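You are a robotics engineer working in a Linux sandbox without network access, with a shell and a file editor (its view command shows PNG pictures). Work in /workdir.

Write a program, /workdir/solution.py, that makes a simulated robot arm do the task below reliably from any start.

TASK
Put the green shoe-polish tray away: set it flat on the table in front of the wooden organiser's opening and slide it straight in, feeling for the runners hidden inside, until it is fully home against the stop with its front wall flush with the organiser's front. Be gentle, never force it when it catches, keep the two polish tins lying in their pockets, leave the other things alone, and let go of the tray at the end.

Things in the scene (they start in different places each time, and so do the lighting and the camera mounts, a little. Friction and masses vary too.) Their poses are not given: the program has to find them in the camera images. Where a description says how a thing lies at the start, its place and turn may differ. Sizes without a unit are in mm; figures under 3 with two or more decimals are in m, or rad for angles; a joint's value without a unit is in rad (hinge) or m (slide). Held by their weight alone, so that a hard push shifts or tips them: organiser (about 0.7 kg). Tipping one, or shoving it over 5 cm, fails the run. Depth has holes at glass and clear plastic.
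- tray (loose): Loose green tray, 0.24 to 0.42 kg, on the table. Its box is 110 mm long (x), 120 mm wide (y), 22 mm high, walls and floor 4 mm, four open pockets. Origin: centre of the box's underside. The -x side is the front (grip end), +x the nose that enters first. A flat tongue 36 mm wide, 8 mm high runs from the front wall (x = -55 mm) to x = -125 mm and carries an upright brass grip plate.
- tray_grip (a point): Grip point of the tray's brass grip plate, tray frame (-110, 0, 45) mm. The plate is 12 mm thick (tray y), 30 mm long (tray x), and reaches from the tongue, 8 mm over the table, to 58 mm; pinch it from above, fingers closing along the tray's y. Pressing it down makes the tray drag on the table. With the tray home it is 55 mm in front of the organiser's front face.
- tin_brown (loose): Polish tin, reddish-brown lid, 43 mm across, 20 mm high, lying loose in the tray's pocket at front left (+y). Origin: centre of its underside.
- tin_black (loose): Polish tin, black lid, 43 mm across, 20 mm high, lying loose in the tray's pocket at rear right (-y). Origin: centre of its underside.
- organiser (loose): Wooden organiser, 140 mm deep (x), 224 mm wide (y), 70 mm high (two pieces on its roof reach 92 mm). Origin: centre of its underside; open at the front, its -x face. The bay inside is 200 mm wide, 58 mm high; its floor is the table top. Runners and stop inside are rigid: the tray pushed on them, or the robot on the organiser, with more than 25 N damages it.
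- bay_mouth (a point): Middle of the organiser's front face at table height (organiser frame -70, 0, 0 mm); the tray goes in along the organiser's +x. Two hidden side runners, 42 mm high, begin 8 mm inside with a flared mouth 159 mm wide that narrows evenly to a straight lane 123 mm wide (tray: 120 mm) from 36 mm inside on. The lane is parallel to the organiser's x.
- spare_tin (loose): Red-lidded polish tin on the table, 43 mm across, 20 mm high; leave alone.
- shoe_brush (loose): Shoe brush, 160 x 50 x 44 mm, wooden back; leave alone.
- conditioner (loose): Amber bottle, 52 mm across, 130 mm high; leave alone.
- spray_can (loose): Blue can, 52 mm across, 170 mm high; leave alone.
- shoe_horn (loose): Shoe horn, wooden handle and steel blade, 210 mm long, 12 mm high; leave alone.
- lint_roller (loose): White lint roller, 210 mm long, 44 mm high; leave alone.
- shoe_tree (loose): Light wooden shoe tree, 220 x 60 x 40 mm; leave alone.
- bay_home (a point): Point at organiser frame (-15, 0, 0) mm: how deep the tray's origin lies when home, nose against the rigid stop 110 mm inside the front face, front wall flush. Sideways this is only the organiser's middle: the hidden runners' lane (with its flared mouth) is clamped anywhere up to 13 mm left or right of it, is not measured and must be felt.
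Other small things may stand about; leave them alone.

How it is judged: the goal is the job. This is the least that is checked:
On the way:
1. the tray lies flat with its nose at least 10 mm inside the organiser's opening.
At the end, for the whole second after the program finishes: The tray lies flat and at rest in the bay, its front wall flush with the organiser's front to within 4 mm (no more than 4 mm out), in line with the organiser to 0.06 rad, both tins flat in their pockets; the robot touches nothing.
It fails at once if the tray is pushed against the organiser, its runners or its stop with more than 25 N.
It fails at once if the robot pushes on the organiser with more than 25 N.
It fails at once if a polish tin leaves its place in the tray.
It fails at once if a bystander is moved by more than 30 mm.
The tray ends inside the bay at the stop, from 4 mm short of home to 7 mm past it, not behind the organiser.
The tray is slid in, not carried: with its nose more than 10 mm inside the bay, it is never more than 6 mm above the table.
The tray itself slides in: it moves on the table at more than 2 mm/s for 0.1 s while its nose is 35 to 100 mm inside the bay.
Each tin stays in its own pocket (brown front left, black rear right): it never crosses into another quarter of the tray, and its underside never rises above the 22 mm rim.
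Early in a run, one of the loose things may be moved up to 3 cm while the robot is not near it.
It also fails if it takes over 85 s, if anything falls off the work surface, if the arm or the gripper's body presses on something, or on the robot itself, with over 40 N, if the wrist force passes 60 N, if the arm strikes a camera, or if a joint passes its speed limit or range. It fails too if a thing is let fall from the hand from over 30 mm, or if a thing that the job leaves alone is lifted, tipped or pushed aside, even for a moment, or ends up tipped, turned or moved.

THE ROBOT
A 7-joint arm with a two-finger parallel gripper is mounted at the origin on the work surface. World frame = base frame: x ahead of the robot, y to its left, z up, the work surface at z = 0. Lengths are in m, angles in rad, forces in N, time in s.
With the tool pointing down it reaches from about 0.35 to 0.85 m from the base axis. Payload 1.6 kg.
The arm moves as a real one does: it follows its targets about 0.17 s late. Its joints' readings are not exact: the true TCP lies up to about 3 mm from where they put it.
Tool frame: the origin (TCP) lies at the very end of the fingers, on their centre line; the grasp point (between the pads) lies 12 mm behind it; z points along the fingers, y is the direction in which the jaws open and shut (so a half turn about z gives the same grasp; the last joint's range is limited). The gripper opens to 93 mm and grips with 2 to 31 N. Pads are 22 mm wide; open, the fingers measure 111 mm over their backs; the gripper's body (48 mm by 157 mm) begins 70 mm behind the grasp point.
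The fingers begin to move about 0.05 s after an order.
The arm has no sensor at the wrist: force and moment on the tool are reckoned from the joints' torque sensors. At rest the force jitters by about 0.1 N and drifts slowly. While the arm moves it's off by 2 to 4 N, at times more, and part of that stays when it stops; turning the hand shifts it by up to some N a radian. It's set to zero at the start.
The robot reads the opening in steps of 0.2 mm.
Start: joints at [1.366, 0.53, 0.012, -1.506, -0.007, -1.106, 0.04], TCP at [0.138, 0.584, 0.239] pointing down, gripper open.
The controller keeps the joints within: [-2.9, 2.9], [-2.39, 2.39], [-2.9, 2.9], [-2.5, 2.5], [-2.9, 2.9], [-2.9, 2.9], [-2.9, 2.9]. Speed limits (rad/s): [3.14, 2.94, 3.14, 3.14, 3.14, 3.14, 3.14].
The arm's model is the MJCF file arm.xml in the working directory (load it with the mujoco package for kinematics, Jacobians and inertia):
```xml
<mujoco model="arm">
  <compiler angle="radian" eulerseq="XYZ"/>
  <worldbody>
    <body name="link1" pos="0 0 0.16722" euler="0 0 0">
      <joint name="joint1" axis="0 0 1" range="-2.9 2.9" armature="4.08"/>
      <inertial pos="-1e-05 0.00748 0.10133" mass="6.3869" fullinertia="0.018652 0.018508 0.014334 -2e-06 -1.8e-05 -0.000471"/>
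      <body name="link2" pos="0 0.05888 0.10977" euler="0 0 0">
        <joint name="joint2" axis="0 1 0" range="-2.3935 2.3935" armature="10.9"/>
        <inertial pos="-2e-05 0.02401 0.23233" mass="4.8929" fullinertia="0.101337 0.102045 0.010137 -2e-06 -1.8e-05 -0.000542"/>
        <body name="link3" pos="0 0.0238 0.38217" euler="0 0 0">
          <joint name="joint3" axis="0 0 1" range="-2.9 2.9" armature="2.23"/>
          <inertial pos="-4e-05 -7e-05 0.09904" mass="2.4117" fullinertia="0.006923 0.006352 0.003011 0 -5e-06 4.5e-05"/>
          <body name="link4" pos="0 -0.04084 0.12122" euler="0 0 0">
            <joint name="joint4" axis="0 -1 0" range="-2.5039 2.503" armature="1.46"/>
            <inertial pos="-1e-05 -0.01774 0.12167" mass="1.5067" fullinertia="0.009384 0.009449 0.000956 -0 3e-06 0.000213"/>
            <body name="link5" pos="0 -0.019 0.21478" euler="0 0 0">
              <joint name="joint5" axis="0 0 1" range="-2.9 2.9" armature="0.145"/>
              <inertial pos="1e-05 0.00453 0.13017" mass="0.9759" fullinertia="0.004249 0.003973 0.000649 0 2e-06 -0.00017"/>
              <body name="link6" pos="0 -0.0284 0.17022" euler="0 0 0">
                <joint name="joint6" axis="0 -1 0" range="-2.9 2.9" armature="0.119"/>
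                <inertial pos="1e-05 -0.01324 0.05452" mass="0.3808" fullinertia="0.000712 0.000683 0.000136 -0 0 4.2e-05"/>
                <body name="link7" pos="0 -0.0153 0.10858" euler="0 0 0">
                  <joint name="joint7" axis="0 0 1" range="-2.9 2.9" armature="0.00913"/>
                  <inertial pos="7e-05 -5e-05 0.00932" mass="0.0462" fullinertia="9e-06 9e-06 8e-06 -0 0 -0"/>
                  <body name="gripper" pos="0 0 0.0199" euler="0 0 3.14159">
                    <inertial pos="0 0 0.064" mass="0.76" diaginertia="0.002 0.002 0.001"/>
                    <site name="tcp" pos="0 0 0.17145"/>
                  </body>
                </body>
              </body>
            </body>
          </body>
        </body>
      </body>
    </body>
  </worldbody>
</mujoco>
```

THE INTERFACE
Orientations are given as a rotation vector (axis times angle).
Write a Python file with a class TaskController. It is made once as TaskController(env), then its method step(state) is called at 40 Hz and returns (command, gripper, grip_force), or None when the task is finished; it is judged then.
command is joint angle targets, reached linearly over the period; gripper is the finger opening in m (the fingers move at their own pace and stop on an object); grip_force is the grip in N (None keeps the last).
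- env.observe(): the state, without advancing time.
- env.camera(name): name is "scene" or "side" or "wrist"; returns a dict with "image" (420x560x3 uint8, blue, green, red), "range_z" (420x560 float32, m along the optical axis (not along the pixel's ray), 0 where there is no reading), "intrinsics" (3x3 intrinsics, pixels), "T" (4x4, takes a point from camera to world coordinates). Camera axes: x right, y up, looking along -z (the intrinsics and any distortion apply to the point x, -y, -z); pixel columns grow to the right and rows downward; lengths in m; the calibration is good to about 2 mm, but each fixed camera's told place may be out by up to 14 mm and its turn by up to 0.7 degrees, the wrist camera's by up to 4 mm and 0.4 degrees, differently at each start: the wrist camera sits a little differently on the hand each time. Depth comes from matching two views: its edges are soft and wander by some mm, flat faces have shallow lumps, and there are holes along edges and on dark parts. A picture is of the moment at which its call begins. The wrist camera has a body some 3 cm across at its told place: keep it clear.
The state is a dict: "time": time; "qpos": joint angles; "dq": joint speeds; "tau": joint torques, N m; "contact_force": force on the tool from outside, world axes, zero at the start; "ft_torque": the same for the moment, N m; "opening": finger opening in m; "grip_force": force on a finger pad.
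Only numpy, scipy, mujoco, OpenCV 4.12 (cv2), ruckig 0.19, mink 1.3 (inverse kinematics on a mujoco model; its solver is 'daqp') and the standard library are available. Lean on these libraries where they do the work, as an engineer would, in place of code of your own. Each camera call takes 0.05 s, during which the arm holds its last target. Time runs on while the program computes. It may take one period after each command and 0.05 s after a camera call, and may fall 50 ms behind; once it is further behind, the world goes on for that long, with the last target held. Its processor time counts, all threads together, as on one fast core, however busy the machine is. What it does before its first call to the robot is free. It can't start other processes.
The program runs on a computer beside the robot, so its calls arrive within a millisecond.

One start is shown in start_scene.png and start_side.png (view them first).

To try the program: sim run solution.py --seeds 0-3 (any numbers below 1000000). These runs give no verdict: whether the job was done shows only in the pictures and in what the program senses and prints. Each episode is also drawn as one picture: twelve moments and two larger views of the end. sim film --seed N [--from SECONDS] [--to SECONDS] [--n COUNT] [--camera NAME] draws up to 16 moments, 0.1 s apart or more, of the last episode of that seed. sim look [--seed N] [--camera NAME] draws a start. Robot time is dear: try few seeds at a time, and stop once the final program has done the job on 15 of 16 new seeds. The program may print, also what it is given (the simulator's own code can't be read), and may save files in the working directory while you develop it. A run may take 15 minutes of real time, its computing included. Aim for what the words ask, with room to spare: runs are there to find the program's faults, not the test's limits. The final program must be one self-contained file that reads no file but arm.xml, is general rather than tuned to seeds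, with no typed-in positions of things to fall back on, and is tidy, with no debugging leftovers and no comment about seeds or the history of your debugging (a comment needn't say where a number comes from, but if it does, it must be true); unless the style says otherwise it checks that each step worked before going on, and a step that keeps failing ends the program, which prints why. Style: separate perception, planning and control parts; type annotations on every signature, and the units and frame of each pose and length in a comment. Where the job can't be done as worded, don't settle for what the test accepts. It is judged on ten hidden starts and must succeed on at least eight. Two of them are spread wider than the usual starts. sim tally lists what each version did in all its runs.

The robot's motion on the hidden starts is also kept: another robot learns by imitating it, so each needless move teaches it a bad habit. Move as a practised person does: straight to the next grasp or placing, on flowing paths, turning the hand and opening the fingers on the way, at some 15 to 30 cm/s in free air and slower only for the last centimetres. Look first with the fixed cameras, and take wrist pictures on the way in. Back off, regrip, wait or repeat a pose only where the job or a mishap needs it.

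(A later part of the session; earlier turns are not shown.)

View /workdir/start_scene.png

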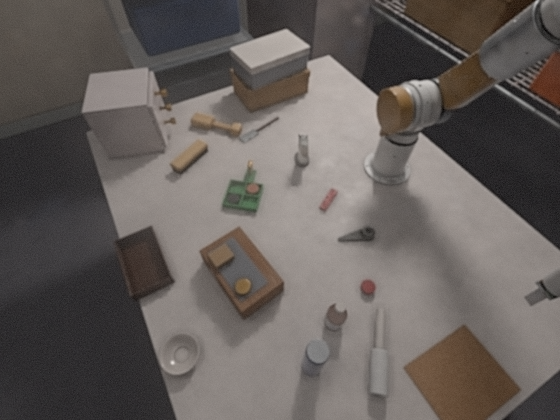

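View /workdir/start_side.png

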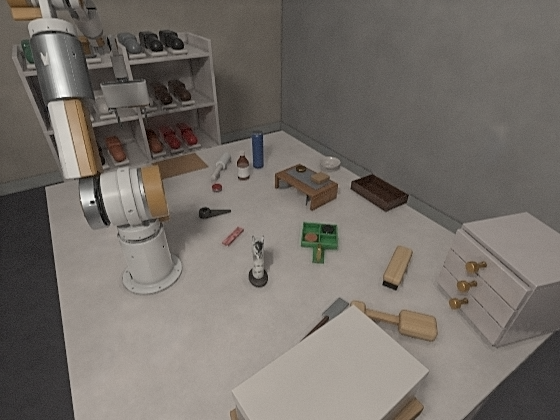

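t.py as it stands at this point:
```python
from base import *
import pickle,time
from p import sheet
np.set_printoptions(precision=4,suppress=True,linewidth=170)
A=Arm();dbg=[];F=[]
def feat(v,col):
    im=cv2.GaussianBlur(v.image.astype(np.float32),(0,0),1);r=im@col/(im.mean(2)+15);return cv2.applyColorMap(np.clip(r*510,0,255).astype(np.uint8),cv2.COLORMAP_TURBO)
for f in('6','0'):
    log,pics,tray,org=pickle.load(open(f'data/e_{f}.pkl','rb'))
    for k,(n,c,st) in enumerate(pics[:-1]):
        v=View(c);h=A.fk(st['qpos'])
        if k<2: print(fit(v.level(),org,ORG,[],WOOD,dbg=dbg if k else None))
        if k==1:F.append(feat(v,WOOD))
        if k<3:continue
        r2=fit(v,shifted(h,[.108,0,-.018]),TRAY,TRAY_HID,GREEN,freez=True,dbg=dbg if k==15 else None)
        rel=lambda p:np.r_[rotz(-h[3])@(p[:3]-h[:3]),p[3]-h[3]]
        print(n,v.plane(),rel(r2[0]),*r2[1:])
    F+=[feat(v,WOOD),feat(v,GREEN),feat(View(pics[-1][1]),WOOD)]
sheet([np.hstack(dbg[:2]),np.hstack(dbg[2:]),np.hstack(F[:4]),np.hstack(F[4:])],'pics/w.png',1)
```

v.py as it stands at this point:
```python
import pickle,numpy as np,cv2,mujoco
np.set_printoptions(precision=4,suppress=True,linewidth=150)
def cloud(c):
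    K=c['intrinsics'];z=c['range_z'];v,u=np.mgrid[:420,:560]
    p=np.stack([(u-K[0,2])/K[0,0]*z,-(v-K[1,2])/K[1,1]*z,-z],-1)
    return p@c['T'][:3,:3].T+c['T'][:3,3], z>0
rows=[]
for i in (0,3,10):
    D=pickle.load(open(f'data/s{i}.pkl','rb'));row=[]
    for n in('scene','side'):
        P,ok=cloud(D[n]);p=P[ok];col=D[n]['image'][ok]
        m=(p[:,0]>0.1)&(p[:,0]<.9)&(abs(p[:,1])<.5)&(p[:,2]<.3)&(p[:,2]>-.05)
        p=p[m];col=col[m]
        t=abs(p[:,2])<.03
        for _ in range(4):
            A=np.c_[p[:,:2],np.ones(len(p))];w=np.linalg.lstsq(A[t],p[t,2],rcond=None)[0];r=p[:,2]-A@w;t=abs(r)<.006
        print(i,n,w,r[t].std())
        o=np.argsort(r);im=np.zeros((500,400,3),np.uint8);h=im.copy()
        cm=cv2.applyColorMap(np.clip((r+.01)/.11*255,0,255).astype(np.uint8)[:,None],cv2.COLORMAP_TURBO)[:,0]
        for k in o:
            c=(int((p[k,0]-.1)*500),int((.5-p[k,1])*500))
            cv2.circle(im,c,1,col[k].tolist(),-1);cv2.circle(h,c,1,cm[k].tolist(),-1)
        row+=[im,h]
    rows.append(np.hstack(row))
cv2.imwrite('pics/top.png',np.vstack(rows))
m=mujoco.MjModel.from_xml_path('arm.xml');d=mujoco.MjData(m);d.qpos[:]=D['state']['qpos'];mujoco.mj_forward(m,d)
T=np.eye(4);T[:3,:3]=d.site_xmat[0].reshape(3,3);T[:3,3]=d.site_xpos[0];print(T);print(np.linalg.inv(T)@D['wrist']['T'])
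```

```bash
cd /workdir; cat > solution.py <<'E'
"""Put the shoe-polish tray away: pick it up, set it before the organiser, slide it home by feel.

Units are m, rad, s, N and N m. The world frame is the robot's base frame, with the table at z = 0.
A Pose is (x, y, z, yaw) of a level frame, in the world frame unless a comment names another.
The hand frame has its origin at the TCP, x along the tool's x (the wrist camera's side) and z up.
"""
import itertools
from collections import deque
from typing import Any, Generator, NamedTuple, Optional, Sequence

import cv2
import mink
import mujoco
import numpy as np
import ruckig
from scipy.interpolate import BSpline, CubicHermiteSpline
from scipy.ndimage import gaussian_filter1d
from scipy.optimize import least_squares
from scipy.spatial.transform import Rotation

cv2.setNumThreads(1)

Array = np.ndarray
Pose = np.ndarray
Box = tuple[tuple[float, float], ...]  # (min, max) along x, y, z; m, in its owner's frame
Steps = Generator[None, None, Any]  # a routine that yields once per control period

PERIOD = 0.025  # s

# Tray frame, m.
TRAY_BOXES = (((-0.055, 0.055), (-0.060, 0.060), (0.0, 0.022)),
              ((-0.125, -0.055), (-0.018, 0.018), (0.0, 0.008)))
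PLATE_ZONE = ((-0.130, -0.090), (-0.020, 0.020), (0.0, 0.058))  # the plate and the fingers on it
NOSE_X = 0.055
# Hand pose in the tray frame. The pinch is deep, so that the whole pad resists the tray's sag.
GRASP = np.array([-0.108, 0.0, 0.018, 0.0])

# Organiser frame, m: roof, side walls, back wall.
ORGANISER_BOXES = (((-0.070, 0.070), (-0.112, 0.112), (0.058, 0.070)),
                   ((-0.070, 0.070), (0.100, 0.112), (0.0, 0.058)),
                   ((-0.070, 0.070), (-0.112, -0.100), (0.0, 0.058)),
                   ((0.060, 0.070), (-0.112, 0.112), (0.0, 0.058)))
FRONT_X = -0.070
ORGANISER_TOP = 0.092

# Depths of the tray's nose behind the organiser's front face, m.
SET_DOWN_DEPTH = -0.015
FLARE_DEPTHS = (0.008, 0.036)
HOME_DEPTH = 0.110
FLARE_PLAY = (0.0195, 0.0015)  # m, room on each side of a centred tray at the two FLARE_DEPTHS

GRIPPER_BODY = ((-0.024, 0.024), (-0.079, 0.079), (0.075, 0.170))  # hand frame, m


class StepFailed(Exception):
    """A step of the job could not be done; the message says why."""


# ---------------------------------------------------------------------------------- geometry

def wrap(angle: Any) -> Any:
    """The same angle or angles within [-pi, pi), rad."""
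    return (angle + np.pi) % (2 * np.pi) - np.pi


def turn(yaw: float) -> Array:
    """Rotation matrix for a yaw (rad) about z."""
    c, s = np.cos(yaw), np.sin(yaw)
    return np.array([[c, -s, 0.0], [s, c, 0.0], [0.0, 0.0, 1.0]])


def to_world(frame: Pose, points: Array) -> Array:
    """Points (m) given in `frame`, in the world frame."""
    return points @ turn(frame[3]).T + frame[:3]


def compose(frame: Pose, local: Sequence[float]) -> Pose:
    """World pose of a pose given in `frame`."""
    return np.append(to_world(frame, np.asarray(local[:3])), frame[3] + local[3])


def relative(frame: Pose, pose: Pose) -> Pose:
    """A world pose expressed in `frame`."""
    return np.append((pose[:3] - frame[:3]) @ turn(frame[3]), wrap(pose[3] - frame[3]))


def inverse(pose: Pose) -> Pose:
    """The parent frame's pose in the frame `pose`."""
    return relative(pose, np.zeros(4))


def raised(pose: Pose, height: float) -> Pose:
    """The pose moved up by `height` (m)."""
    return pose + np.array([0.0, 0.0, height, 0.0])


def footprint_distance(boxes: Sequence[Box], poses: Array, points: Array) -> Array:
    """How far (m) world points lie outside the boxes' footprint, for one pose or a row of poses."""
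    dx, dy = points[:, 0] - poses[..., 0, None], points[:, 1] - poses[..., 1, None]
    c, s = np.cos(poses[..., 3, None]), np.sin(poses[..., 3, None])
    x, y = c * dx + s * dy, c * dy - s * dx
    return np.min([np.maximum(np.maximum(x0 - x, x - x1), np.maximum(y0 - y, y - y1))
                   for (x0, x1), (y0, y1), _ in boxes], axis=0)


# -------------------------------------------------------------------------------- perception

CELL = 0.004  # m, cell of the top-down grids
ALL_YAWS = np.radians(np.arange(-180, 180, 4))
NEAR_YAWS = np.radians(np.arange(-16, 17, 4))


class Model(NamedTuple):
    """What a thing looks like."""
    boxes: Sequence[Box]  # its solid shape
    covers: Sequence[Box]  # zones that hide its outline
    hue: tuple[float, float, float]  # blue, green, red weights that set it off from the table


TRAY = Model(TRAY_BOXES, (PLATE_ZONE,), (-0.5, 1.0, -0.5))
ORGANISER = Model(ORGANISER_BOXES, (), (-1.0, 0.0, 1.0))


class View:
    """One colour and depth picture with the camera's pose."""

    def __init__(self, shot: dict[str, Array], on_wrist: bool) -> None:
        self.image = cv2.GaussianBlur(shot["image"].astype(np.float32), (0, 0), 1.0)
        self.depth = shot["range_z"]  # m, along the optical axis
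        self.focal = np.diag(shot["intrinsics"])[:2] * [1, -1]  # px
        self.centre = shot["intrinsics"][:2, 2]  # px
        self.axes = shot["T"][:3, :3].copy()  # camera to world
        self.eye = shot["T"][:3, 3].copy()  # m, world
        self.clear = np.zeros(self.depth.shape, bool)  # pixels off the border and off the gripper
        self.clear[4:-4, 4:-4] = True
        if on_wrist:
            self.clear[305:] = False
            self.clear[235:, 185:375] = False

    def points(self, mask: Any = True, stride: int = 1) -> Array:
        """World points (m) of the masked pixels."""
        usable = self.clear & (self.depth > 0) & mask
        rows, cols = np.multiply(np.nonzero(usable[::stride, ::stride]), stride)
        rays = np.c_[(np.c_[cols, rows] - self.centre) / self.focal, -np.ones(len(rows))]
        return (rays * self.depth[rows, cols, None]) @ self.axes.T + self.eye

    def project(self, points: Array) -> Array:
        """Pixels (column, row) of world points (m)."""
        local = (points - self.eye) @ self.axes
        return self.centre + self.focal * local[:, :2] / np.maximum(-local[:, 2:], 1e-3)

    def shows(self, pixels: Array) -> Array:
        """Which of the pixels (column, row) lie in the clear part of the picture."""
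        cols, rows = np.clip(pixels, 0, np.array(self.clear.shape[::-1]) - 1).astype(int).T
        return self.clear[rows, cols]

    def levelled(self) -> "View":
        """Correct the camera's tilt and height so that the table it sees lies at z = 0."""
        points = self.points(stride=5)
        points = points[(abs(points[:, 2]) < 0.04) & (np.hypot(*points[:, :2].T) < 0.9)]
        if len(points) < 100:
            raise StepFailed("a camera does not see the table")
        basis = np.c_[points[:, :2] - self.eye[:2], np.ones(len(points))]
        plane = np.array([0.0, 0.0, np.median(points[:, 2])])
        for tolerance in (0.015, 0.008, 0.004, 0.003):  # m
            near = abs(points[:, 2] - basis @ plane) < tolerance
            plane = np.linalg.lstsq(basis[near], points[near, 2], rcond=None)[0]
        self.axes = Rotation.from_rotvec([-plane[1], plane[0], 0.0]).as_matrix() @ self.axes
        self.eye[2] -= plane[2]
        return self

    def saturation(self, tint: Array) -> Array:
        """A colour difference per pixel, freed of the brightness and of the light's own colour."""
        ratio = tint / (cv2.transform(self.image, np.full((1, 3), 1 / 3)) + 15)
        return ratio - np.median(ratio[::8, ::8])


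def tray_points(view: View) -> Array:
    """World points (m) that are green and low."""
    blue, green, red = cv2.split(view.image)
    points = view.points(view.saturation(green - np.maximum(red, blue)) > 0.13)
    return points[abs(points[:, 2] - 0.012) < 0.023]


def roof_points(view: View) -> Array:
    """World points (m) at the height of the organiser's roof."""
    points = view.points(stride=2)
    return points[(points[:, 2] > 0.058) & (points[:, 2] < 0.100)]


def occupancy(points: Array, corner: Array, size: int) -> Array:
    """Top-down grid of world points, `size` cells square from `corner` (world x, y in m)."""
    cells = np.floor((points[:, :2] - corner) / CELL).astype(int)
    cells = cells[((cells >= 0) & (cells < size)).all(axis=1)]
    grid = np.zeros((size, size), np.uint8)
    grid[cells[:, 1], cells[:, 0]] = 1
    return cv2.morphologyEx(grid, cv2.MORPH_CLOSE, np.ones((3, 3), np.uint8))


def patches(points: Array, least_area: float) -> list[Array]:
    """Centres (world x, y in m) of the patches of points within reach, over `least_area` (m^2)."""
    corner = np.array([-1.0, -1.0])
    grid = cv2.dilate(occupancy(points, corner, int(2.0 / CELL)), np.ones((3, 3), np.uint8))
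    _, _, stats, cells = cv2.connectedComponentsWithStats(grid)
    centres = corner + (cells[1:][stats[1:, cv2.CC_STAT_AREA] * CELL ** 2 > least_area] + 0.5) * CELL
    return [centre for centre in centres if 0.2 < np.linalg.norm(centre) < 1.0]


def match_footprint(points: Array, model: Model, near: Array, yaws: Array) -> Array:
    """For each yaw, the footprint's best place on the points around `near` (world x, y in m).

    Each row is a world pose followed by its score, which is 1 for a perfect match.
    """
    half, search = 37, 15  # cells
    size = 2 * (half + search) + 1
    grid = occupancy(points, near - size * CELL / 2, size).astype(np.float32)
    offsets = np.mgrid[-half:half + 1, -half:half + 1][::-1].reshape(2, -1).T * CELL
    rows = []
    for yaw in yaws:
        distance = footprint_distance(model.boxes, np.array([0.0, 0.0, 0.0, yaw]), offsets) / CELL
        inside, with_rim = np.clip(0.5 - distance, 0, 1), np.clip(3.5 - distance, 0, 1)
        stencil = ((2 * inside - with_rim) / inside.sum()).reshape(2 * half + 1, -1)
        scores = cv2.matchTemplate(grid, stencil.astype(np.float32), cv2.TM_CCORR)
        _, score, _, cell = cv2.minMaxLoc(scores)
        rows.append([*(near + (np.array(cell) - search) * CELL), 0.0, yaw, score])
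    return np.array(rows)


def best_pose(matches: Array) -> Pose:
    """The world pose in the best-scoring row of footprint matches."""
    return matches[matches[:, 4].argmax(), :4]


def outline(view: View, model: Model, pose: Pose) -> tuple[Array, Array]:
    """Points (m, the thing's frame) on its visible silhouette, and their outward image normals."""
    points, normals, hulls = [], [], []
    for box in (*model.boxes, *model.covers):
        corners = np.array(list(itertools.product(*box)))
        pixels = view.project(to_world(pose, corners))
        starts = cv2.convexHull(pixels.astype(np.float32), returnPoints=False)[:, 0]
        ends = np.roll(starts, -1)
        edges = pixels[ends] - pixels[starts]
        lengths = np.linalg.norm(edges, axis=1)
        outward = edges[:, ::-1] * [1, -1] / lengths[:, None]
        hulls.append((outward, (outward * pixels[starts]).sum(axis=1)))
        if box in model.boxes:
            for start, end, length, normal in zip(corners[starts], corners[ends], lengths, outward):
                shares = np.arange(3, length - 3, 3)[:, None] / length
                points.append(start + shares * (end - start))
                normals.append(np.tile(normal, (len(shares), 1)))
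    points, normals = np.vstack(points), np.vstack(normals)
    beside = view.project(to_world(pose, points)) + 3 * normals
    free = np.all([(beside @ outward.T - level).max(axis=1) > 2 for outward, level in hulls], axis=0)
    free &= view.shows(beside)
    return points[free], normals[free]


def find_edges(field: Array, pixels: Array, normals: Array, reach: int) -> tuple[Array, Array]:
    """Where the field falls most steeply within `reach` px along each normal, and how steeply."""
    steps = np.arange(-reach - 2, reach + 3)
    probes = (pixels[:, None] + steps[:, None] * normals[:, None]).astype(np.float32)
    profile = cv2.remap(field, probes, None, cv2.INTER_LINEAR, borderMode=cv2.BORDER_REPLICATE)
    fall = profile[:, :-2] - profile[:, 2:]
    at = fall[:, 1:-1].argmax(axis=1) + 1
    before, peak, after = (fall[np.arange(len(at)), at + k] for k in (-1, 0, 1))
    fraction = 0.5 * (before - after) / np.minimum(before - 2 * peak + after, -1e-6)
    return pixels + (steps[at + 1] + np.clip(fraction, -0.5, 0.5))[:, None] * normals, peak


def fit_outline(view: View, model: Model, guess: Pose, reach: int,
                free_height: bool = False) -> Optional[Pose]:
    """World pose whose silhouette lies on the colour edges within `reach` px of the guess's."""
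    tint = cv2.transform(view.image, np.array([model.hue]))
    mask = cv2.GaussianBlur(200 * np.clip(view.saturation(tint), 0.07, 0.23), (0, 0), 1.0)
    freedoms = np.eye(4)[[0, 1, 2, 3] if free_height else [0, 1, 3]]
    pose = guess
    for field, span in ((mask, reach), (mask, max(reach // 3, 3)), (tint, 2)):
        points, normals = outline(view, model, pose)
        expected = len(points)
        if expected < 40:
            return None
        edges, strength = find_edges(field, view.project(to_world(pose, points)), normals, span)
        points, normals, edges = (array[strength > 2] for array in (points, normals, edges))

        def misfit(change: Array) -> Array:
            """Distances to the edges (px), and a weak pull that holds what the picture leaves open."""
            pixels = view.project(to_world(pose + change @ freedoms, points))
            return np.append(((pixels - edges) * normals).sum(axis=1), 50 * change)

        fit = least_squares(misfit, np.zeros(len(freedoms)), loss="soft_l1", f_scale=span / 8,
                            x_scale=0.01, max_nfev=12)
        pose = pose + fit.x @ freedoms
    return pose if np.sum(abs(fit.fun) < 1.5) > 0.45 * expected else None


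def locate_tray(views: Sequence[View]) -> Pose:
    """Rough world pose of the tray, searched for everywhere in the views."""
    found = []
    for view in views:
        points = tray_points(view)
        matches = [match_footprint(points, TRAY, centre, ALL_YAWS) for centre in patches(points, 0.004)]
        matches = [match for match in matches if match[:, 4].max() > 0.25]
        if matches:
            found.append(max(matches, key=lambda match: match[:, 4].max()))
    if not found:
        raise StepFailed("the tray is not to be seen")
    place = best_pose(np.vstack(found))[:2]
    agreeing = [match for match in found if np.linalg.norm(best_pose(match)[:2] - place) < 0.07]
    return best_pose(np.mean(agreeing, axis=0))


def locate_organiser(view: View, last: Optional[Pose] = None) -> Pose:
    """World pose of the organiser in a fixed camera's view; its opening faces the robot."""
    points = roof_points(view)
    if last is None:
        outward = ALL_YAWS[abs(ALL_YAWS) < np.pi / 2]
        searches = [(at, np.arctan2(at[1], at[0]) + outward) for at in patches(points, 0.018)]
    else:
        searches = [(last[:2], last[3] + NEAR_YAWS)]
    matches = [match_footprint(points, ORGANISER, at, yaws) for at, yaws in searches]
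    for match in sorted(matches, key=lambda rows: -rows[:, 4].max()):
        pose = fit_outline(view, ORGANISER, best_pose(match), 4)
        if pose is not None and match[:, 4].max() > 0.5:
            return pose
    raise StepFailed("the organiser is not to be seen")


def measure_tray(view: View, guess: Pose) -> Optional[Pose]:
    """Exact world pose of the tray on the table, from the wrist; None unless its plate is there."""
    rough = best_pose(match_footprint(tray_points(view), TRAY, guess[:2], guess[3] + NEAR_YAWS))
    pose = fit_outline(view, TRAY, rough, 16)
    if pose is None:
        return None
    points = view.points(stride=2)
    points = points[abs(points[:, 2] - 0.045) < 0.020]
    return pose if np.sum(footprint_distance([PLATE_ZONE], pose, points) < 0) >= 5 else None


def standing_points(view: View, known: Sequence[tuple[Model, Pose]]) -> Array:
    """World points (m) of whatever stands on the table, but for the known things at their poses."""
    relief = cv2.morphologyEx(view.depth, cv2.MORPH_GRADIENT, np.ones((3, 3), np.uint8))
    points = view.points(relief < 0.025 * view.depth, stride=2)
    points = points[(points[:, 2] > 0.010) & (points[:, 2] < 0.200)]
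    for model, pose in known:
        points = points[footprint_distance(model.boxes, pose, points) > 0.015]
    return points


# ---------------------------------------------------------------------------------- planning

CRUISE = 0.29  # m/s
ACCELERATION = 0.6  # m/s^2
TURN_RADIUS = 0.18  # m of path that a radian of yaw counts for
SURVEY_HEIGHT = 0.24  # m, world z of the TCP on its way past the organiser
SIDE_ROOM, HEAD_ROOM = 0.014, 0.025  # m, wanted beside and below what is carried


def path_lengths(poses: Array) -> Array:
    """Distance (m) covered up to each of a row of poses, turning included."""
    steps = np.diff(poses, axis=0, prepend=poses[:1]) * [1, 1, 1, TURN_RADIUS]
    return np.cumsum(np.linalg.norm(steps, axis=1))


class Trajectory:
    """A dense row of world hand poses, timed to start and end at no more than given speeds (m/s)."""

    def __init__(self, poses: Array, start_speed: float, end_speed: float) -> None:
        along = path_lengths(poses)
        steps = np.diff(along)
        heading = np.gradient(poses * [1, 1, 1, TURN_RADIUS], along, axis=0)
        curvature = np.linalg.norm(np.gradient(heading, along, axis=0), axis=1)
        speed = np.minimum(CRUISE, np.sqrt(ACCELERATION / (curvature + 1e-6)))
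        speed = np.min([speed, start_speed + 5 * along, end_speed + 4 * (along[-1] - along)], axis=0)
        speed[[0, -1]] = 0.0
        speed = np.sqrt(np.min(speed ** 2 + 2 * ACCELERATION * abs(along[:, None] - along), axis=1))
        times = np.append(0.0, np.cumsum(2 * steps / (speed[1:] + speed[:-1])))
        ticks = np.arange(-3 * PERIOD, times[-1] + 4 * PERIOD, PERIOD)
        timed = np.column_stack([np.interp(ticks, times, column) for column in poses.T])
        self.poses = gaussian_filter1d(timed, 1.5, axis=0, mode="nearest", truncate=2.0)
        self.times = ticks - ticks[0]  # s

    def at(self, time: float) -> Pose:
        """World hand pose `time` s after the start."""
        return np.array([np.interp(time, self.times, column) for column in self.poses.T])

    def time_near(self, pose: Pose) -> float:
        """When (s) the hand is nearest to a world pose's place."""
        return self.times[np.linalg.norm(self.poses[:, :3] - pose[:3], axis=1).argmin()]

    def time_short_of_end(self, distance: float) -> float:
        """When (s) the hand has `distance` (m) left to go."""
        along = path_lengths(self.poses)
        return float(np.interp(along[-1] - distance, along, self.times))


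def rounded(corners: Sequence[Pose], count: int = 200) -> Array:
    """World poses along a smooth curve from the first pose to the last that cuts the corners."""
    degree = min(3, len(corners) - 1)
    knots = np.pad(np.linspace(0, 1, len(corners) - degree + 1), degree, mode="edge")
    return BSpline(knots, np.array(corners), degree)(np.linspace(0, 1, count))


def unwound(hand: Pose) -> Pose:
    """The same world hand pose, its yaw counted so that the last joint is nearest mid-range."""
    bearing = np.arctan2(hand[1], hand[0])
    return np.append(hand[:3], bearing + wrap(hand[3] - bearing))


def hand_at_depth(organiser: Pose, hold: Pose, depth: float, lane: float) -> Pose:
    """World hand pose that puts the nose `depth` (m) inside, at y = `lane` (m, organiser frame).

    `hold` is the hand's pose in the tray frame.
    """
    return compose(compose(organiser, [FRONT_X + depth - NOSE_X, lane, 0.0, 0.0]), hold)


def plan_approach(start: Pose, organiser: Pose, grasp: Pose) -> tuple[Trajectory, float]:
    """One sweep past the organiser and down onto the grasp (all world poses).

    Also returns the time (s) at which the wrist camera has the organiser's front in view.
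    """
    front = to_world(organiser, np.array([FRONT_X + 0.03, 0.0, SURVEY_HEIGHT]))
    above = raised(grasp, 0.075)[:3]
    legs = np.linalg.norm([front - start[:3], above - front], axis=1)
    yaw = start[3] + (grasp[3] - start[3]) * np.sin(np.pi / 2 * legs[0] / legs.sum())
    askew = organiser[3] - yaw
    in_view = np.array([0.045 + 0.075 * np.cos(askew), 0.14 * np.sin(askew), 0.0])  # m, hand frame
    survey = front - turn(yaw) @ in_view

    chords = np.array([survey - start[:3], above - survey])
    legs = np.linalg.norm(chords, axis=1)
    first, second = chords / legs[:, None] * [1, 1, 0]
    through = (first + second) / np.linalg.norm(first + second)
    slopes = [1.5 * first - 0.5 * through, through, [0.0, 0.0, 2.6 * chords[1, 2] / legs[1]]]
    knots = np.append(0.0, np.cumsum(legs))
    places = CubicHermiteSpline(knots, [start[:3], survey, above], slopes)(np.linspace(0, knots[-1], 300))
    along = path_lengths(np.c_[places, np.zeros(len(places))])
    sweep = np.c_[places, start[3] + (grasp[3] - start[3]) * np.sin(np.pi / 2 * along / along[-1])]
    trajectory = Trajectory(np.vstack([sweep, np.linspace(sweep[-1], grasp, 50)[1:]]), CRUISE, 0.04)
    return trajectory, trajectory.time_near(survey)


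def obstacle_columns(points: Array, organiser: Pose) -> Array:
    """Tops (world x, y, z in m) of what stands on the table, the organiser included, on a grid."""
    (x0, x1), (y0, y1), _ = ORGANISER_BOXES[0]
    roof = list(itertools.product(np.linspace(x0, x1, 9), np.linspace(y0, y1, 19), [ORGANISER_TOP]))
    points = points[np.argsort(-points[:, 2])]
    cells = np.round(points[:, :2] / (2 * CELL)).astype(int)
    highest = np.unique(cells[:, 0] * 10000 + cells[:, 1], return_index=True)[1]
    return np.vstack([points[highest], to_world(organiser, np.array(roof))])


def crowding(hands: Array, columns: Array) -> Array:
    """For each world hand pose, tray in hand: 0 with room to spare, 1 at a touch, more beyond."""
    trays = np.array([compose(hand, inverse(GRASP)) for hand in hands])
    room = [np.maximum(footprint_distance(boxes, poses, columns) / SIDE_ROOM,
                       (poses[:, 2:3] + boxes[0][2][0] - columns[:, 2]) / HEAD_ROOM)
            for boxes, poses in ((TRAY_BOXES, trays), ([GRIPPER_BODY], hands))]
    return 1 - np.min(room, axis=(0, 2), initial=1.0)


def plan_carry(start: Pose, end: Pose, columns: Array) -> Trajectory:
    """The shortest arch between two world hand poses that keeps tray and gripper clear."""
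    line = np.linspace(start[:2], end[:2], 8)
    columns = columns[np.linalg.norm(columns[:, None, :2] - line, axis=2).min(axis=1) < 0.22]
    arches = []
    for height, berth in itertools.product((0.05, 0.075, 0.10, 0.13, 0.17, 0.22), (0.02, 0.06, 0.10)):
        back = compose(end, [-berth, 0.0, 0.0, 0.0]) - end
        arches.append([start, raised(start, 0.6 * height), raised(start, height),
                       raised((start + end) / 2 + back, height),
                       raised(end + back / 3, height), raised(end, 0.5 * height), end])
    best, least = arches[0], np.inf
    for corners in arches:
        hands = rounded(corners, 40)
        cost = path_lengths(hands)[-1]
        if cost < least:
            cost += 0.5 * np.sum(crowding(hands, columns) ** 2)
        if cost < least:
            best, least = corners, cost
    return Trajectory(rounded(best), 0.03, 0.015)


# ----------------------------------------------------------------------------------- control

OPENING = 0.036  # m, between the fingers before and after the grasp
PLATE_THICKNESS = 0.012  # m
CARRY_GRIP, SLIDE_GRIP = 31.0, 8.0  # N
RUN_UP_SPEED, FEEL_SPEED, LANE_SPEED, SEAT_SPEED = 0.030, 0.012, 0.045, 0.008  # m/s
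TOUCH_MOMENT = 0.11  # N m, sudden change of the wrist's tilting moment that marks a touch
JAM_FORCE = 8.0  # N, level force on top of the sliding friction at which the push is given up
TABLE_SUPPORT = (1.5, 5.0)  # N, range of the table's push on the sliding tray
ATTEMPTS = 3


class Arm:
    """Kinematics of the arm with the tool pointing down."""

    def __init__(self) -> None:
        model = mujoco.MjModel.from_xml_path("arm.xml")
        self.measured, self.commanded = mink.Configuration(model), mink.Configuration(model)
        self.tool = mink.FrameTask("tcp", "site", position_cost=1.0, orientation_cost=0.5)
        self.posture = mink.PostureTask(model, cost=[0, 0, 0.01, 0, 0, 0, 0])
        self.limits = [mink.ConfigurationLimit(model, min_distance_from_limits=0.05)]

    def hand_pose(self, joints: Array) -> Pose:
        """World hand pose at the joint angles (rad)."""
        self.measured.update(joints)
        tcp = self.measured.get_transform_frame_to_world("tcp", "site").as_matrix()
        return np.append(tcp[:3, 3], np.arctan2(tcp[1, 0], tcp[0, 0]))

    def joints_for(self, hand: Pose) -> Array:
        """Joint angles (rad) for a world hand pose; the elbow swings out to spare the last joint."""
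        twist = hand[3] - np.arctan2(hand[1], hand[0])
        swing = np.sign(twist) * 0.35 * max(abs(twist) - 2.0, 0.0) ** 2
        self.posture.set_target(np.array([0.0, 0.0, swing, 0.0, 0.0, 0.0, 0.0]))
        attitude = mink.SO3.from_matrix(turn(hand[3]) @ np.diag([1.0, -1.0, -1.0]))
        self.tool.set_target(mink.SE3.from_rotation_and_translation(attitude, hand[:3]))
        for _ in range(3):
            velocity = mink.solve_ik(self.commanded, [self.tool, self.posture], PERIOD, "daqp",
                                     damping=1e-6, limits=self.limits)
            self.commanded.integrate_inplace(velocity, PERIOD)
        return self.commanded.q


class Motion:
    """The hand's target: a trajectory plus a smooth offset that moves its end to the latest goal."""

    def __init__(self, trajectory: Trajectory, now: float) -> None:
        self.trajectory = trajectory
        self.began = now  # s, robot time
        self.clock = 0.0  # s, along the trajectory
        self.lead = 0.0  # s, by which the target runs ahead to bridge a picture's pause
        self.target = trajectory.poses[0]  # world hand pose
        self.arrived = False
        self.shaper, self.output = ruckig.Ruckig(4, PERIOD), ruckig.OutputParameter(4)
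        self.offset = ruckig.InputParameter(4)  # pose in the frame of the trajectory's end
        self.offset.synchronization = ruckig.Synchronization.No
        self.offset.max_acceleration = [0.4, 0.4, 0.4, 2.0]
        self.offset.max_jerk = [8.0, 8.0, 8.0, 40.0]
        self.aim(trajectory.poses[-1])

    def aim(self, goal: Pose, forward: float = 0.1, sideways: float = 0.1) -> None:
        """Head for a world hand pose, at these speeds (m/s) along the hand's x and across it."""
        self.offset.target_position = relative(self.trajectory.poses[-1], goal).round(7).tolist()
        self.offset.max_velocity = [forward, sideways, sideways, sideways / TURN_RADIUS]
        self.arrived = False

    def advance(self, now: float) -> Pose:
        """World hand pose to reach by the end of the period that begins at `now` (s)."""
        due = now - self.began + PERIOD + self.lead
        self.clock += np.clip(due - self.clock, 0.5 * PERIOD, 1.4 * PERIOD)
        result = self.shaper.update(self.offset, self.output)
        self.output.pass_to_input(self.offset)
        end = self.trajectory.poses[-1]
        self.target = self.trajectory.at(self.clock) + compose(end, self.output.new_position) - end
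        self.arrived = result == ruckig.Result.Finished and self.clock >= self.trajectory.times[-1]
        return self.target


class Touch:
    """The last second of wrenches on the tool: force (N), then moment (N m), in the hand's axes.

    The moments come from the wrist's small joints and show a light touch better than the forces.
    """

    def __init__(self) -> None:
        self.wrenches: deque[Array] = deque(maxlen=40)

    def record(self, state: dict[str, Any], yaw: float) -> None:
        """Add a reading, taken with the hand at `yaw` (rad, world)."""
        self.wrenches.append((np.array([state["contact_force"], state["ft_torque"]]) @ turn(yaw)).ravel())

    def mean(self, count: int, ago: int = 0) -> Array:
        """Mean wrench over `count` periods that ended `ago` periods ago."""
        return np.array(self.wrenches)[::-1][ago:ago + count].mean(axis=0)

    def bump(self) -> tuple[float, float]:
        """Sudden rise in the moments (N m) of a push on the tray: backwards, and to the left."""
        change = self.mean(2) - self.mean(6, ago=5)
        return change[4], change[3]


class TaskController:
    """Runs the job as one routine that is resumed every control period."""

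    def __init__(self, env: Any) -> None:
        self.env = env
        self.arm, self.touch = Arm(), Touch()
        self.state: dict[str, Any] = {}
        self.motion: Optional[Motion] = None
        self.opening, self.grip = OPENING, CARRY_GRIP  # m, N
        self.hand = np.zeros(4)  # world pose by the joint readings
        self.tray = np.zeros(4)  # world pose before the grasp
        self.hold = GRASP.copy()  # hand pose in the tray frame
        self.organiser = np.zeros(4)  # world pose, as the wrist camera has it
        self.organiser_in_scene = np.zeros(4)  # world pose, as the scene camera has it
        self.obstacles = np.zeros((0, 3))  # m, world
        self.lane = 0.0  # m, y of the runners' lane in the organiser frame
        self.hanging_force = 0.0  # N, vertical force reading with the tray in the air
        self.sliding_wrench = np.zeros(6)  # reading while the tray slides freely
        self.routine = self.job()

    def step(self, state: dict[str, Any]) -> Optional[tuple[Array, float, float]]:
        """Joint targets (rad), finger opening (m) and grip (N), or None once the job has ended."""
        self.state = state
        self.hand = self.arm.hand_pose(state["qpos"])
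        self.touch.record(state, self.hand[3])
        try:
            next(self.routine)
        except StopIteration:
            return None
        except StepFailed as failure:
            print(f"Stopped: {failure}.")
            return None
        return self.arm.joints_for(self.motion.advance(self.now())), self.opening, self.grip

    def now(self) -> float:
        """Robot time, s."""
        return self.env.observe()["time"]

    def follow(self, trajectory: Trajectory) -> None:
        """Set off along a trajectory."""
        self.motion = Motion(trajectory, self.now())

    def until(self, time: float) -> Steps:
        """Carry on up to `time` (s) along the trajectory."""
        while self.motion.clock < time:
            yield

    def arrive(self, within: float = 0.002) -> Steps:
        """Carry on until the hand is `within` (m) of its goal."""
        while not self.motion.arrived:
            yield
        for _ in range(40):
            if np.linalg.norm(self.hand[:3] - self.motion.target[:3]) < within:
                return
            yield
        raise StepFailed("the arm does not reach its target")

    def picture(self, camera: str) -> View:
        """Take a picture at once."""
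        return View(self.env.camera(camera), camera == "wrist")

    def glance(self, camera: str) -> Generator[None, None, View]:
        """Take a picture on the move, with the target sent ahead so that the arm keeps its pace."""
        self.motion.lead = PERIOD
        yield
        yield
        self.motion.lead = 0.0
        return self.picture(camera)

    def job(self) -> Steps:
        """The whole task."""
        self.arm.commanded.update(self.state["qpos"])
        scene, side = self.picture("scene").levelled(), self.picture("side").levelled()
        self.tray = locate_tray([scene, side])
        self.organiser_in_scene = locate_organiser(scene)
        yield from self.pass_organiser()
        yield from self.grasp_tray()
        yield from self.carry_tray()
        yield from self.find_lane()
        gap = yield from self.slide_home()
        yield from self.let_go()
        print(f"The tray is home; its front wall is {abs(gap) * 1000:.1f} mm from flush.")

    # Fetching the tray.

    def pass_organiser(self) -> Steps:
        """Set off for the tray and measure the organiser in passing."""
        grasp = unwound(compose(self.tray, GRASP))
        approach, survey_time = plan_approach(self.hand, self.organiser_in_scene, grasp)
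        self.follow(approach)
        yield from self.until(survey_time)
        for _ in range(ATTEMPTS):
            wrist = (yield from self.glance("wrist")).levelled()
            scene = (yield from self.glance("scene")).levelled()
            self.organiser_in_scene = locate_organiser(scene, self.organiser_in_scene)
            yield
            organiser = fit_outline(wrist, ORGANISER, self.organiser_in_scene, 36)
            if organiser is not None:
                break
        else:
            raise StepFailed("the wrist camera does not find the organiser")
        self.organiser = organiser
        yield
        scene.eye += (organiser - self.organiser_in_scene)[:3]
        self.obstacles = standing_points(scene, [(ORGANISER, organiser), (TRAY, self.tray)])

    def grasp_tray(self) -> Steps:
        """Come down on the grip plate and pinch it; after a miss, rise and look for it afresh."""
        for attempt in range(ATTEMPTS):
            if attempt:
                yield from self.approach_again()
            if not (yield from self.home_in()):
                continue
            yield from self.until(self.motion.trajectory.times[-1] - 2 * PERIOD)
            self.track_organiser()
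            yield from self.arrive()
            self.opening = 0.0
            for _ in range(30):
                yield
                on_plate = abs(self.state["opening"] - PLATE_THICKNESS) < 0.002
                if on_plate and self.state["grip_force"] > 0.8 * CARRY_GRIP:
                    return
        raise StepFailed("the grip plate could not be found and pinched")

    def home_in(self) -> Generator[None, None, bool]:
        """Correct the descent from two wrist pictures; tells whether the tray was seen."""
        seen = False
        for distance in (0.20, 0.11):  # m, left to go
            yield from self.until(self.motion.trajectory.time_short_of_end(distance))
            view = (yield from self.glance("wrist")).levelled()
            tray = measure_tray(view, self.tray)
            if tray is not None:
                seen, self.tray = True, tray
                self.motion.aim(compose(tray, GRASP))
                yield
                nearby = standing_points(view, [(ORGANISER, self.organiser), (TRAY, tray)])
                self.obstacles = np.vstack([self.obstacles, nearby])
        return seen

    def approach_again(self) -> Steps:
        """Open, rise until the wrist camera has the whole tray in view, and start down anew."""
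        self.opening = OPENING
        lookout = compose(self.motion.trajectory.poses[-1], [0.04, 0.0, SURVEY_HEIGHT, 0.0])
        start = self.motion.target
        self.follow(Trajectory(rounded([start, raised(start, 0.1), lookout]), 0.02, CRUISE))
        yield from self.arrive()
        self.tray = locate_tray([self.picture("wrist").levelled()])
        grasp = unwound(compose(self.tray, GRASP))
        corners = [lookout, raised(grasp, 0.22), raised(grasp, 0.18), raised(grasp, 0.1), grasp]
        self.follow(Trajectory(rounded(corners), CRUISE, 0.04))

    def track_organiser(self) -> None:
        """Move the organiser's pose by as much as the scene camera has seen it move."""
        seen = locate_organiser(self.picture("scene").levelled(), self.organiser_in_scene)
        self.organiser = self.organiser + seen - self.organiser_in_scene
        self.organiser_in_scene = seen

    def measure_hold(self, view: View) -> Optional[Pose]:
        """Update how the tray sits in the fingers; returns its world pose, or None if not seen."""
        tray = fit_outline(view, TRAY, compose(self.hand, inverse(self.hold)), 20, free_height=True)
        if tray is not None:
            self.hold[[0, 1, 3]] = relative(tray, self.hand)[[0, 1, 3]]
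        return tray

    def carry_tray(self) -> Steps:
        """Lift the tray over what is in the way and set it down before the opening."""
        self.hold[2] = self.hand[2]
        others = self.obstacles[footprint_distance(TRAY_BOXES, self.tray, self.obstacles) > 0.015]
        end = unwound(hand_at_depth(self.organiser, self.hold, SET_DOWN_DEPTH, 0.0))
        carry = plan_carry(self.motion.target, end, obstacle_columns(others, self.organiser))
        self.follow(carry)
        yield from self.until(carry.time_short_of_end(0.12))
        self.measure_hold((yield from self.glance("wrist")))
        if self.state["opening"] < PLATE_THICKNESS / 2:
            raise StepFailed("the tray has slipped from the fingers")
        self.push_to(SET_DOWN_DEPTH, RUN_UP_SPEED)
        yield from self.until(carry.time_short_of_end(0.008))
        self.hanging_force = self.touch.mean(20)[2]
        yield from self.arrive()
        self.grip = SLIDE_GRIP
        for _ in range(ATTEMPTS):
            tray = self.measure_hold(self.picture("wrist").levelled())
            if tray is not None and tray[2] < 0.002:
                return
            for _ in range(12):
                self.keep_on_table()
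                self.push_to(SET_DOWN_DEPTH, RUN_UP_SPEED)
                yield
        raise StepFailed("the tray does not lie flat before the opening")

    # Sliding it in.

    def nose(self) -> tuple[float, float]:
        """The nose's depth behind the front face and its y in the organiser frame, m."""
        tray = compose(self.hand, inverse(self.hold))
        x, y = relative(self.organiser, compose(tray, [NOSE_X, 0.0, 0.0, 0.0]))[:2]
        return x - FRONT_X, y

    def push_to(self, depth: float, speed: float) -> None:
        """Send the nose along the lane towards `depth` (m) at `speed` (m/s)."""
        self.motion.aim(hand_at_depth(self.organiser, self.hold, depth, self.lane), speed, 0.035)

    def keep_on_table(self) -> None:
        """Trim the hand's height so that the tray rests on the table without being pressed down."""
        support = self.touch.mean(3)[2] - self.hanging_force
        excess = np.clip(support - np.clip(support, *TABLE_SUPPORT), -4.0, 4.0)  # N
        height = self.hold[2] + 0.0005 * excess * PERIOD
        self.hold[2] = np.clip(height, GRASP[2] - 0.004, GRASP[2] + 0.004)

    def slide(self, depth: float, speed: float, feel: bool = False) -> Generator[None, None, bool]:
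        """Slide until the target's nose is at `depth` (m), or with `feel`, until a touch (True)."""
        jams = 0
        while True:
            self.keep_on_table()
            self.push_to(depth + 0.1 * speed, speed)
            yield
            goal = hand_at_depth(self.organiser, self.hold, depth, self.lane)
            if relative(goal, self.motion.target)[0] >= 0:
                return False
            back, left = self.touch.bump()
            if feel and back > 0.3 * TOUCH_MOMENT and np.hypot(back, left) > TOUCH_MOMENT:
                return True
            load = self.touch.mean(2) - self.sliding_wrench
            if np.hypot(*load[:2]) > JAM_FORCE:
                jams += 1
                self.lane += 0.002 * np.sign(load[3])
                self.push_to(self.nose()[0] - 0.005, LANE_SPEED)
                yield from self.arrive()
                if jams == ATTEMPTS:
                    raise StepFailed("the tray keeps catching and will not be forced")

    def find_lane(self) -> Steps:
        """Feel through the flare: the side and depth of a touch tell where the lane lies."""
        self.sliding_wrench = self.touch.mean(4)
        yield from self.slide(0.008, RUN_UP_SPEED)
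        yield from self.slide(0.014, FEEL_SPEED)
        self.sliding_wrench = self.touch.mean(12)
        for _ in range(ATTEMPTS):
            if (yield from self.slide(FLARE_DEPTHS[1] + 0.004, FEEL_SPEED, feel=True)):
                depth, across = self.nose()
                play = np.interp(depth - 0.001, FLARE_DEPTHS, FLARE_PLAY)
                self.lane = across + np.sign(self.touch.bump()[1]) * play
                self.push_to(depth, FEEL_SPEED)
                yield from self.arrive(0.004)
            yield from self.slide(FLARE_DEPTHS[1] + 0.010, RUN_UP_SPEED)
            self.track_organiser()
            depth, across = self.nose()
            if depth > FLARE_DEPTHS[1] + 0.002:
                self.lane = np.clip(self.lane, across - 0.001, across + 0.001)
                return
        raise StepFailed("the tray does not find the lane between the runners")

    def sight_front(self, view: View) -> bool:
        """Measure tray and organiser in one wrist picture; tells whether the front was seen."""
        guess = self.organiser.copy()
        if self.nose()[0] < HOME_DEPTH - 0.012:
            self.measure_hold(view)
        organiser = fit_outline(view, ORGANISER, guess, 24)
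        if organiser is not None:
            self.organiser = organiser
            self.lane = self.nose()[1]
        return organiser is not None

    def slide_home(self) -> Generator[None, None, float]:
        """Slide down the lane and ease onto the stop; returns how far (m) the tray stands out."""
        yield from self.slide(0.080, LANE_SPEED)
        self.sight_front(self.picture("wrist").levelled())
        yield from self.slide(HOME_DEPTH - 0.006, LANE_SPEED)
        yield from self.slide(HOME_DEPTH - 0.001, SEAT_SPEED)
        for _ in range(ATTEMPTS):
            yield from self.slide(HOME_DEPTH + 0.003, SEAT_SPEED, feel=True)
            self.push_to(self.nose()[0], RUN_UP_SPEED)
            yield from self.arrive()
            if self.sight_front(self.picture("wrist").levelled()):
                gap = HOME_DEPTH - self.nose()[0]
                if gap < 0.002:
                    return gap
        raise StepFailed("the tray is not seen to be flush with the organiser's front")

    def let_go(self) -> Steps:
        """Open the fingers and lift them clear of the plate."""
        self.opening = OPENING
        for _ in range(40):
            yield
            if self.state["opening"] > PLATE_THICKNESS + 0.006:
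                break
        else:
            raise StepFailed("the fingers do not open")
        start = self.motion.target
        corners = [start, raised(start, 0.05), compose(start, [-0.02, 0.0, 0.08, 0.0])]
        self.follow(Trajectory(rounded(corners), 0.08, CRUISE))
        yield from self.arrive()
E
cat > devtail.py <<'E'

import pickle as _pk, time as _t
np.set_printoptions(precision=4,suppress=True,linewidth=170)
_Base=TaskController
class _Env:
    def __init__(s,env,o): s.e=env;s.o=o
    def observe(s): return s.e.observe()
    def camera(s,n):
        c=s.e.camera(n);s.o.pics.append((n,c,s.o.state));return c
_pc=plan_carry
def plan_carry(a,b,c):
    t=_t.process_time();r=_pc(a,b,c);print('carry top %.3f T %.1f crowd %.2f cpu %.3f'%(r.poses[:,2].max()-a[2],r.times[-1],crowding(r.poses[::5],c).max(),_t.process_time()-t));return r
class TaskController(_Base):
    def __init__(s,env):
        s.pics=[];s.log=[];super().__init__(_Env(env,s));s.o0=None
    def step(s,st):
        r=super().step(st)
        if r is None:
            try:
                o=locate_organiser(s.picture('scene').levelled(),s.organiser_in_scene);print('org shoved',relative(s.o0,o)*1000)
            except Exception as e: print(e)
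            s.picture('wrist')
            f='data/r_%d.pkl'%(_t.time_ns()%10**9);_pk.dump((s.log,s.pics),open(f,'wb'));print('FILE',f)
        else: s.log.append(dict(st,cmd=r[0],pose=s.motion.target.copy(),tcp=s.hand,nose=s.nose(),lane=s.lane,w=s.touch.wrenches[-1],hang=s.hanging_force,hold=s.hold.copy(),g=s.grip))
        return r
    def pass_organiser(s):
        a=s.organiser_in_scene;yield from super().pass_organiser();print('tray',s.tray,'org',s.organiser,'early',(s.organiser_in_scene-a).round(3),'bias',(s.organiser-s.organiser_in_scene).round(3))
    def home_in(s):
        a=s.tray;r=yield from super().home_in();print('home_in',r,s.tray-a);return r
    def track_organiser(s):
        a=s.organiser;super().track_organiser();print('track t=%.1f'%s.state['time'],(relative(a,s.organiser)*1000).round(1))
        if s.grip==CARRY_GRIP:s.o0=s.organiser_in_scene
    def measure_hold(s,v):
        r=super().measure_hold(v);print('hold',(s.hold*1000).round(1),None if r is None else round((r[2]-s.hand[2]+s.hold[2])*1000,1));return r
    def sight_front(s,*v):
        a=s.organiser;r=super().sight_front(*v);print('front',r,(relative(a,s.organiser)*1000).round(1),np.array(s.nose()),'yaw %.4f'%wrap(s.hand[3]-s.hold[3]-s.organiser[3]));return r
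    def slide(s,*a,**k):
        r=yield from super().slide(*a,**k)
        if k:print('feel',r,'t=%.2f'%s.state['time'],np.array(s.nose()),np.array(s.touch.bump()).round(2))
        return r
E
cat > run.sh <<'E'
cat solution.py devtail.py $2 > dev.py; sim run dev.py --seeds $1 > out.txt; awk '/^seed [0-9]+:/{s=$2+0} /FILE/{system("mv "$2" data/r"s".pkl")}' out.txt; grep -v -e FILE -e printed: out.txt | sed 's/(forces smoothed.*limit)//'
E
cat > t.py <<'E'
from solution import *
import pickle,time
np.set_printoptions(precision=3,suppress=True,linewidth=170)
def sim(tray,org,q0):
    A=Arm();A.commanded.update(q0);h=A.hand_pose(q0);g=unwound(compose(tray,GRASP));tr,ts=plan_approach(h,org,g)
    t=time.time();c=plan_carry(g,unwound(hand_at_depth(org,GRASP,-.015,0)),cols);t=time.time()-t
    P=np.vstack([tr.poses,c.poses]);Q=np.array([A.joints_for(p) for p in P]);e=np.array([relative(p,A.hand_pose(q)) for p,q in zip(P,Q)])
    print('  T',tr.times[-1].round(1),ts.round(1),round(tr.time_short_of_end(.2),1),c.times[-1].round(1),'top',c.poses[:,2].max().round(3),'crowd',crowding(c.poses,cols).max().round(2),'q',abs(Q).max(0),'dq',abs(np.diff(Q,axis=0)).max().round(3)*40,'err',abs(e).max().round(4),round(t,3))
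for i in range(12):
    D=pickle.load(open(f'data/s{i}.pkl','rb'));t=time.time();V=[View(D[n],False).levelled() for n in('scene','side')]
    tray,org=locate_tray(V),locate_organiser(V[0]);print(i,tray,org,round(time.time()-t,2))
    cols=obstacle_columns(standing_points(V[0],[(TRAY,tray),(TRAY,locate_tray(V[:1])),(ORGANISER,org)]),org)
    sim(tray,org,D['state']['qpos'])
cols=obstacle_columns(np.zeros((0,3)),org)
for y in(2.3,2.5,2.6,2.7,2.9,-3,-2.5):sim(np.array([.55,-.28,0,y]),org,D['state']['qpos'])
E
python t.py
```

```text
0 [ 0.581 -0.28   0.    -0.349] [ 0.704  0.081  0.    -0.204] 0.33
  T 4.9 2.7 3.7 2.8 top 0.068 crowd 0.17 q [1.374 0.741 0.    2.151 0.    1.105 0.525] dq 0.68 err 0.0 0.008
1 [ 0.526 -0.295  0.     0.628] [0.713 0.084 0.    0.171] 0.31
  T 5.1 2.7 3.9 2.9 top 0.068 crowd 0.0 q [1.374 0.772 0.    2.08  0.    1.105 1.276] dq 0.96 err 0.0 0.007
2 [ 0.58  -0.184  0.    -0.07 ] [ 0.695  0.088  0.    -0.168] 0.28
  T 4.6 2.6 3.5 2.6 top 0.068 crowd 0.26 q [1.374 0.706 0.    2.175 0.    1.105 0.493] dq 0.8 err 0.0 0.007
3 [ 0.544 -0.27   0.     2.094] [0.678 0.117 0.    0.032] 0.28
  T 5.0 2.6 3.9 3.6 top 0.068 crowd 0.0 q [1.374 0.926 0.144 2.201 0.153 1.105 2.521] dq 1.56 err 0.0 0.01
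4 [ 0.511 -0.252  0.     1.257] [ 0.704  0.007  0.    -0.168] 0.31
  T 4.9 2.7 3.8 3.1 top 0.068 crowd 0.0 q [1.374 0.806 0.    2.141 0.    1.105 1.86 ] dq 1.44 err 0.0 0.007
5 [ 0.505 -0.173  0.    -0.768] [ 0.709  0.092  0.    -0.086] 0.3
  T 4.6 2.8 3.5 2.4 top 0.068 crowd 0.0 q [1.374 0.68  0.    2.144 0.    1.105 0.722] dq 0.76 err 0.0 0.006
6 [ 0.625 -0.282  0.    -1.117] [ 0.713  0.046  0.    -0.047] 0.3
  T 4.8 3.0 3.7 2.8 top 0.068 crowd 0.0 q [1.374 0.82  0.    2.138 0.    1.105 0.945] dq 0.68 err 0.0 0.009
7 [ 0.558 -0.282  0.     0.14 ] [ 0.716  0.135  0.    -0.116] 0.3
  T 5.1 2.5 3.9 3.1 top 0.068 crowd 0.0 q [1.374 0.744 0.    2.092 0.    1.105 0.684] dq 0.8 err 0.0 0.006
8 [ 0.522 -0.216  0.    -1.466] [0.7   0.093 0.    0.104] 0.28
  T 4.7 3.0 3.5 2.7 top 0.068 crowd 0.0 q [1.374 0.725 0.    2.138 0.    1.105 1.364] dq 1.0 err 0.0 0.008
9 [ 0.499 -0.146  0.     1.396] [0.621 0.158 0.    0.11 ] 0.31
  T 4.5 2.2 3.3 3.1 top 0.068 crowd 0.0 q [1.374 0.746 0.    2.309 0.    1.105 1.842] dq 1.52 err 0.0 0.008
10 [ 0.511 -0.101  0.     1.745] [ 0.696 -0.035  0.    -0.15 ] 0.31
  T 4.5 3.0 3.4 2.9 top 0.068 crowd 0.15 q [1.374 0.774 0.005 2.129 0.006 1.105 2.079] dq 1.7199999999999998 err 0.0 0.007
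11 [ 0.531 -0.239  0.     0.14 ] [ 0.674 -0.015  0.    -0.185] 0.33
  T 4.7 2.8 3.6 2.6 top 0.068 crowd 0.0 q [1.374 0.697 0.    2.24  0.    1.105 0.637] dq 1.04 err 0.0 0.008
  T 5.0 3.0 3.9 4.2 top 0.148 crowd 0.0 q [1.374 0.946 0.238 2.156 0.249 1.127 2.656] dq 1.6800000000000002 err 0.0 0.022
  T 5.1 3.1 3.9 4.2 top 0.148 crowd 0.0 q [1.374 0.947 0.347 2.156 0.358 1.143 2.768] dq 1.6800000000000002 err 0.0 0.022
  T 5.1 3.1 3.9 4.3 top 0.148 crowd 0.0 q [1.374 0.948 0.409 2.156 0.418 1.151 2.819] dq 1.7199999999999998 err 0.0 0.021
  T 6.2 3.9 5.1 4.0 top 0.068 crowd 0.27 q [1.374 1.115 0.63  2.187 0.525 1.267 2.85 ] dq 1.08 err 0.0002 0.013
  T 6.1 3.8 4.9 3.9 top 0.068 crowd 0.41 q [1.374 1.062 0.325 2.185 0.335 1.193 2.829] dq 1.08 err 0.0 0.017
  T 5.8 3.6 4.6 4.2 top 0.148 crowd 0.0 q [1.374 0.99  0.14  2.156 0.143 1.143 2.591] dq 1.08 err 0.0 0.027
  T 5.4 3.3 4.3 3.9 top 0.148 crowd 0.0 q [1.374 0.909 0.012 2.156 0.012 1.105 2.215] dq 1.08 err 0.0 0.022
```

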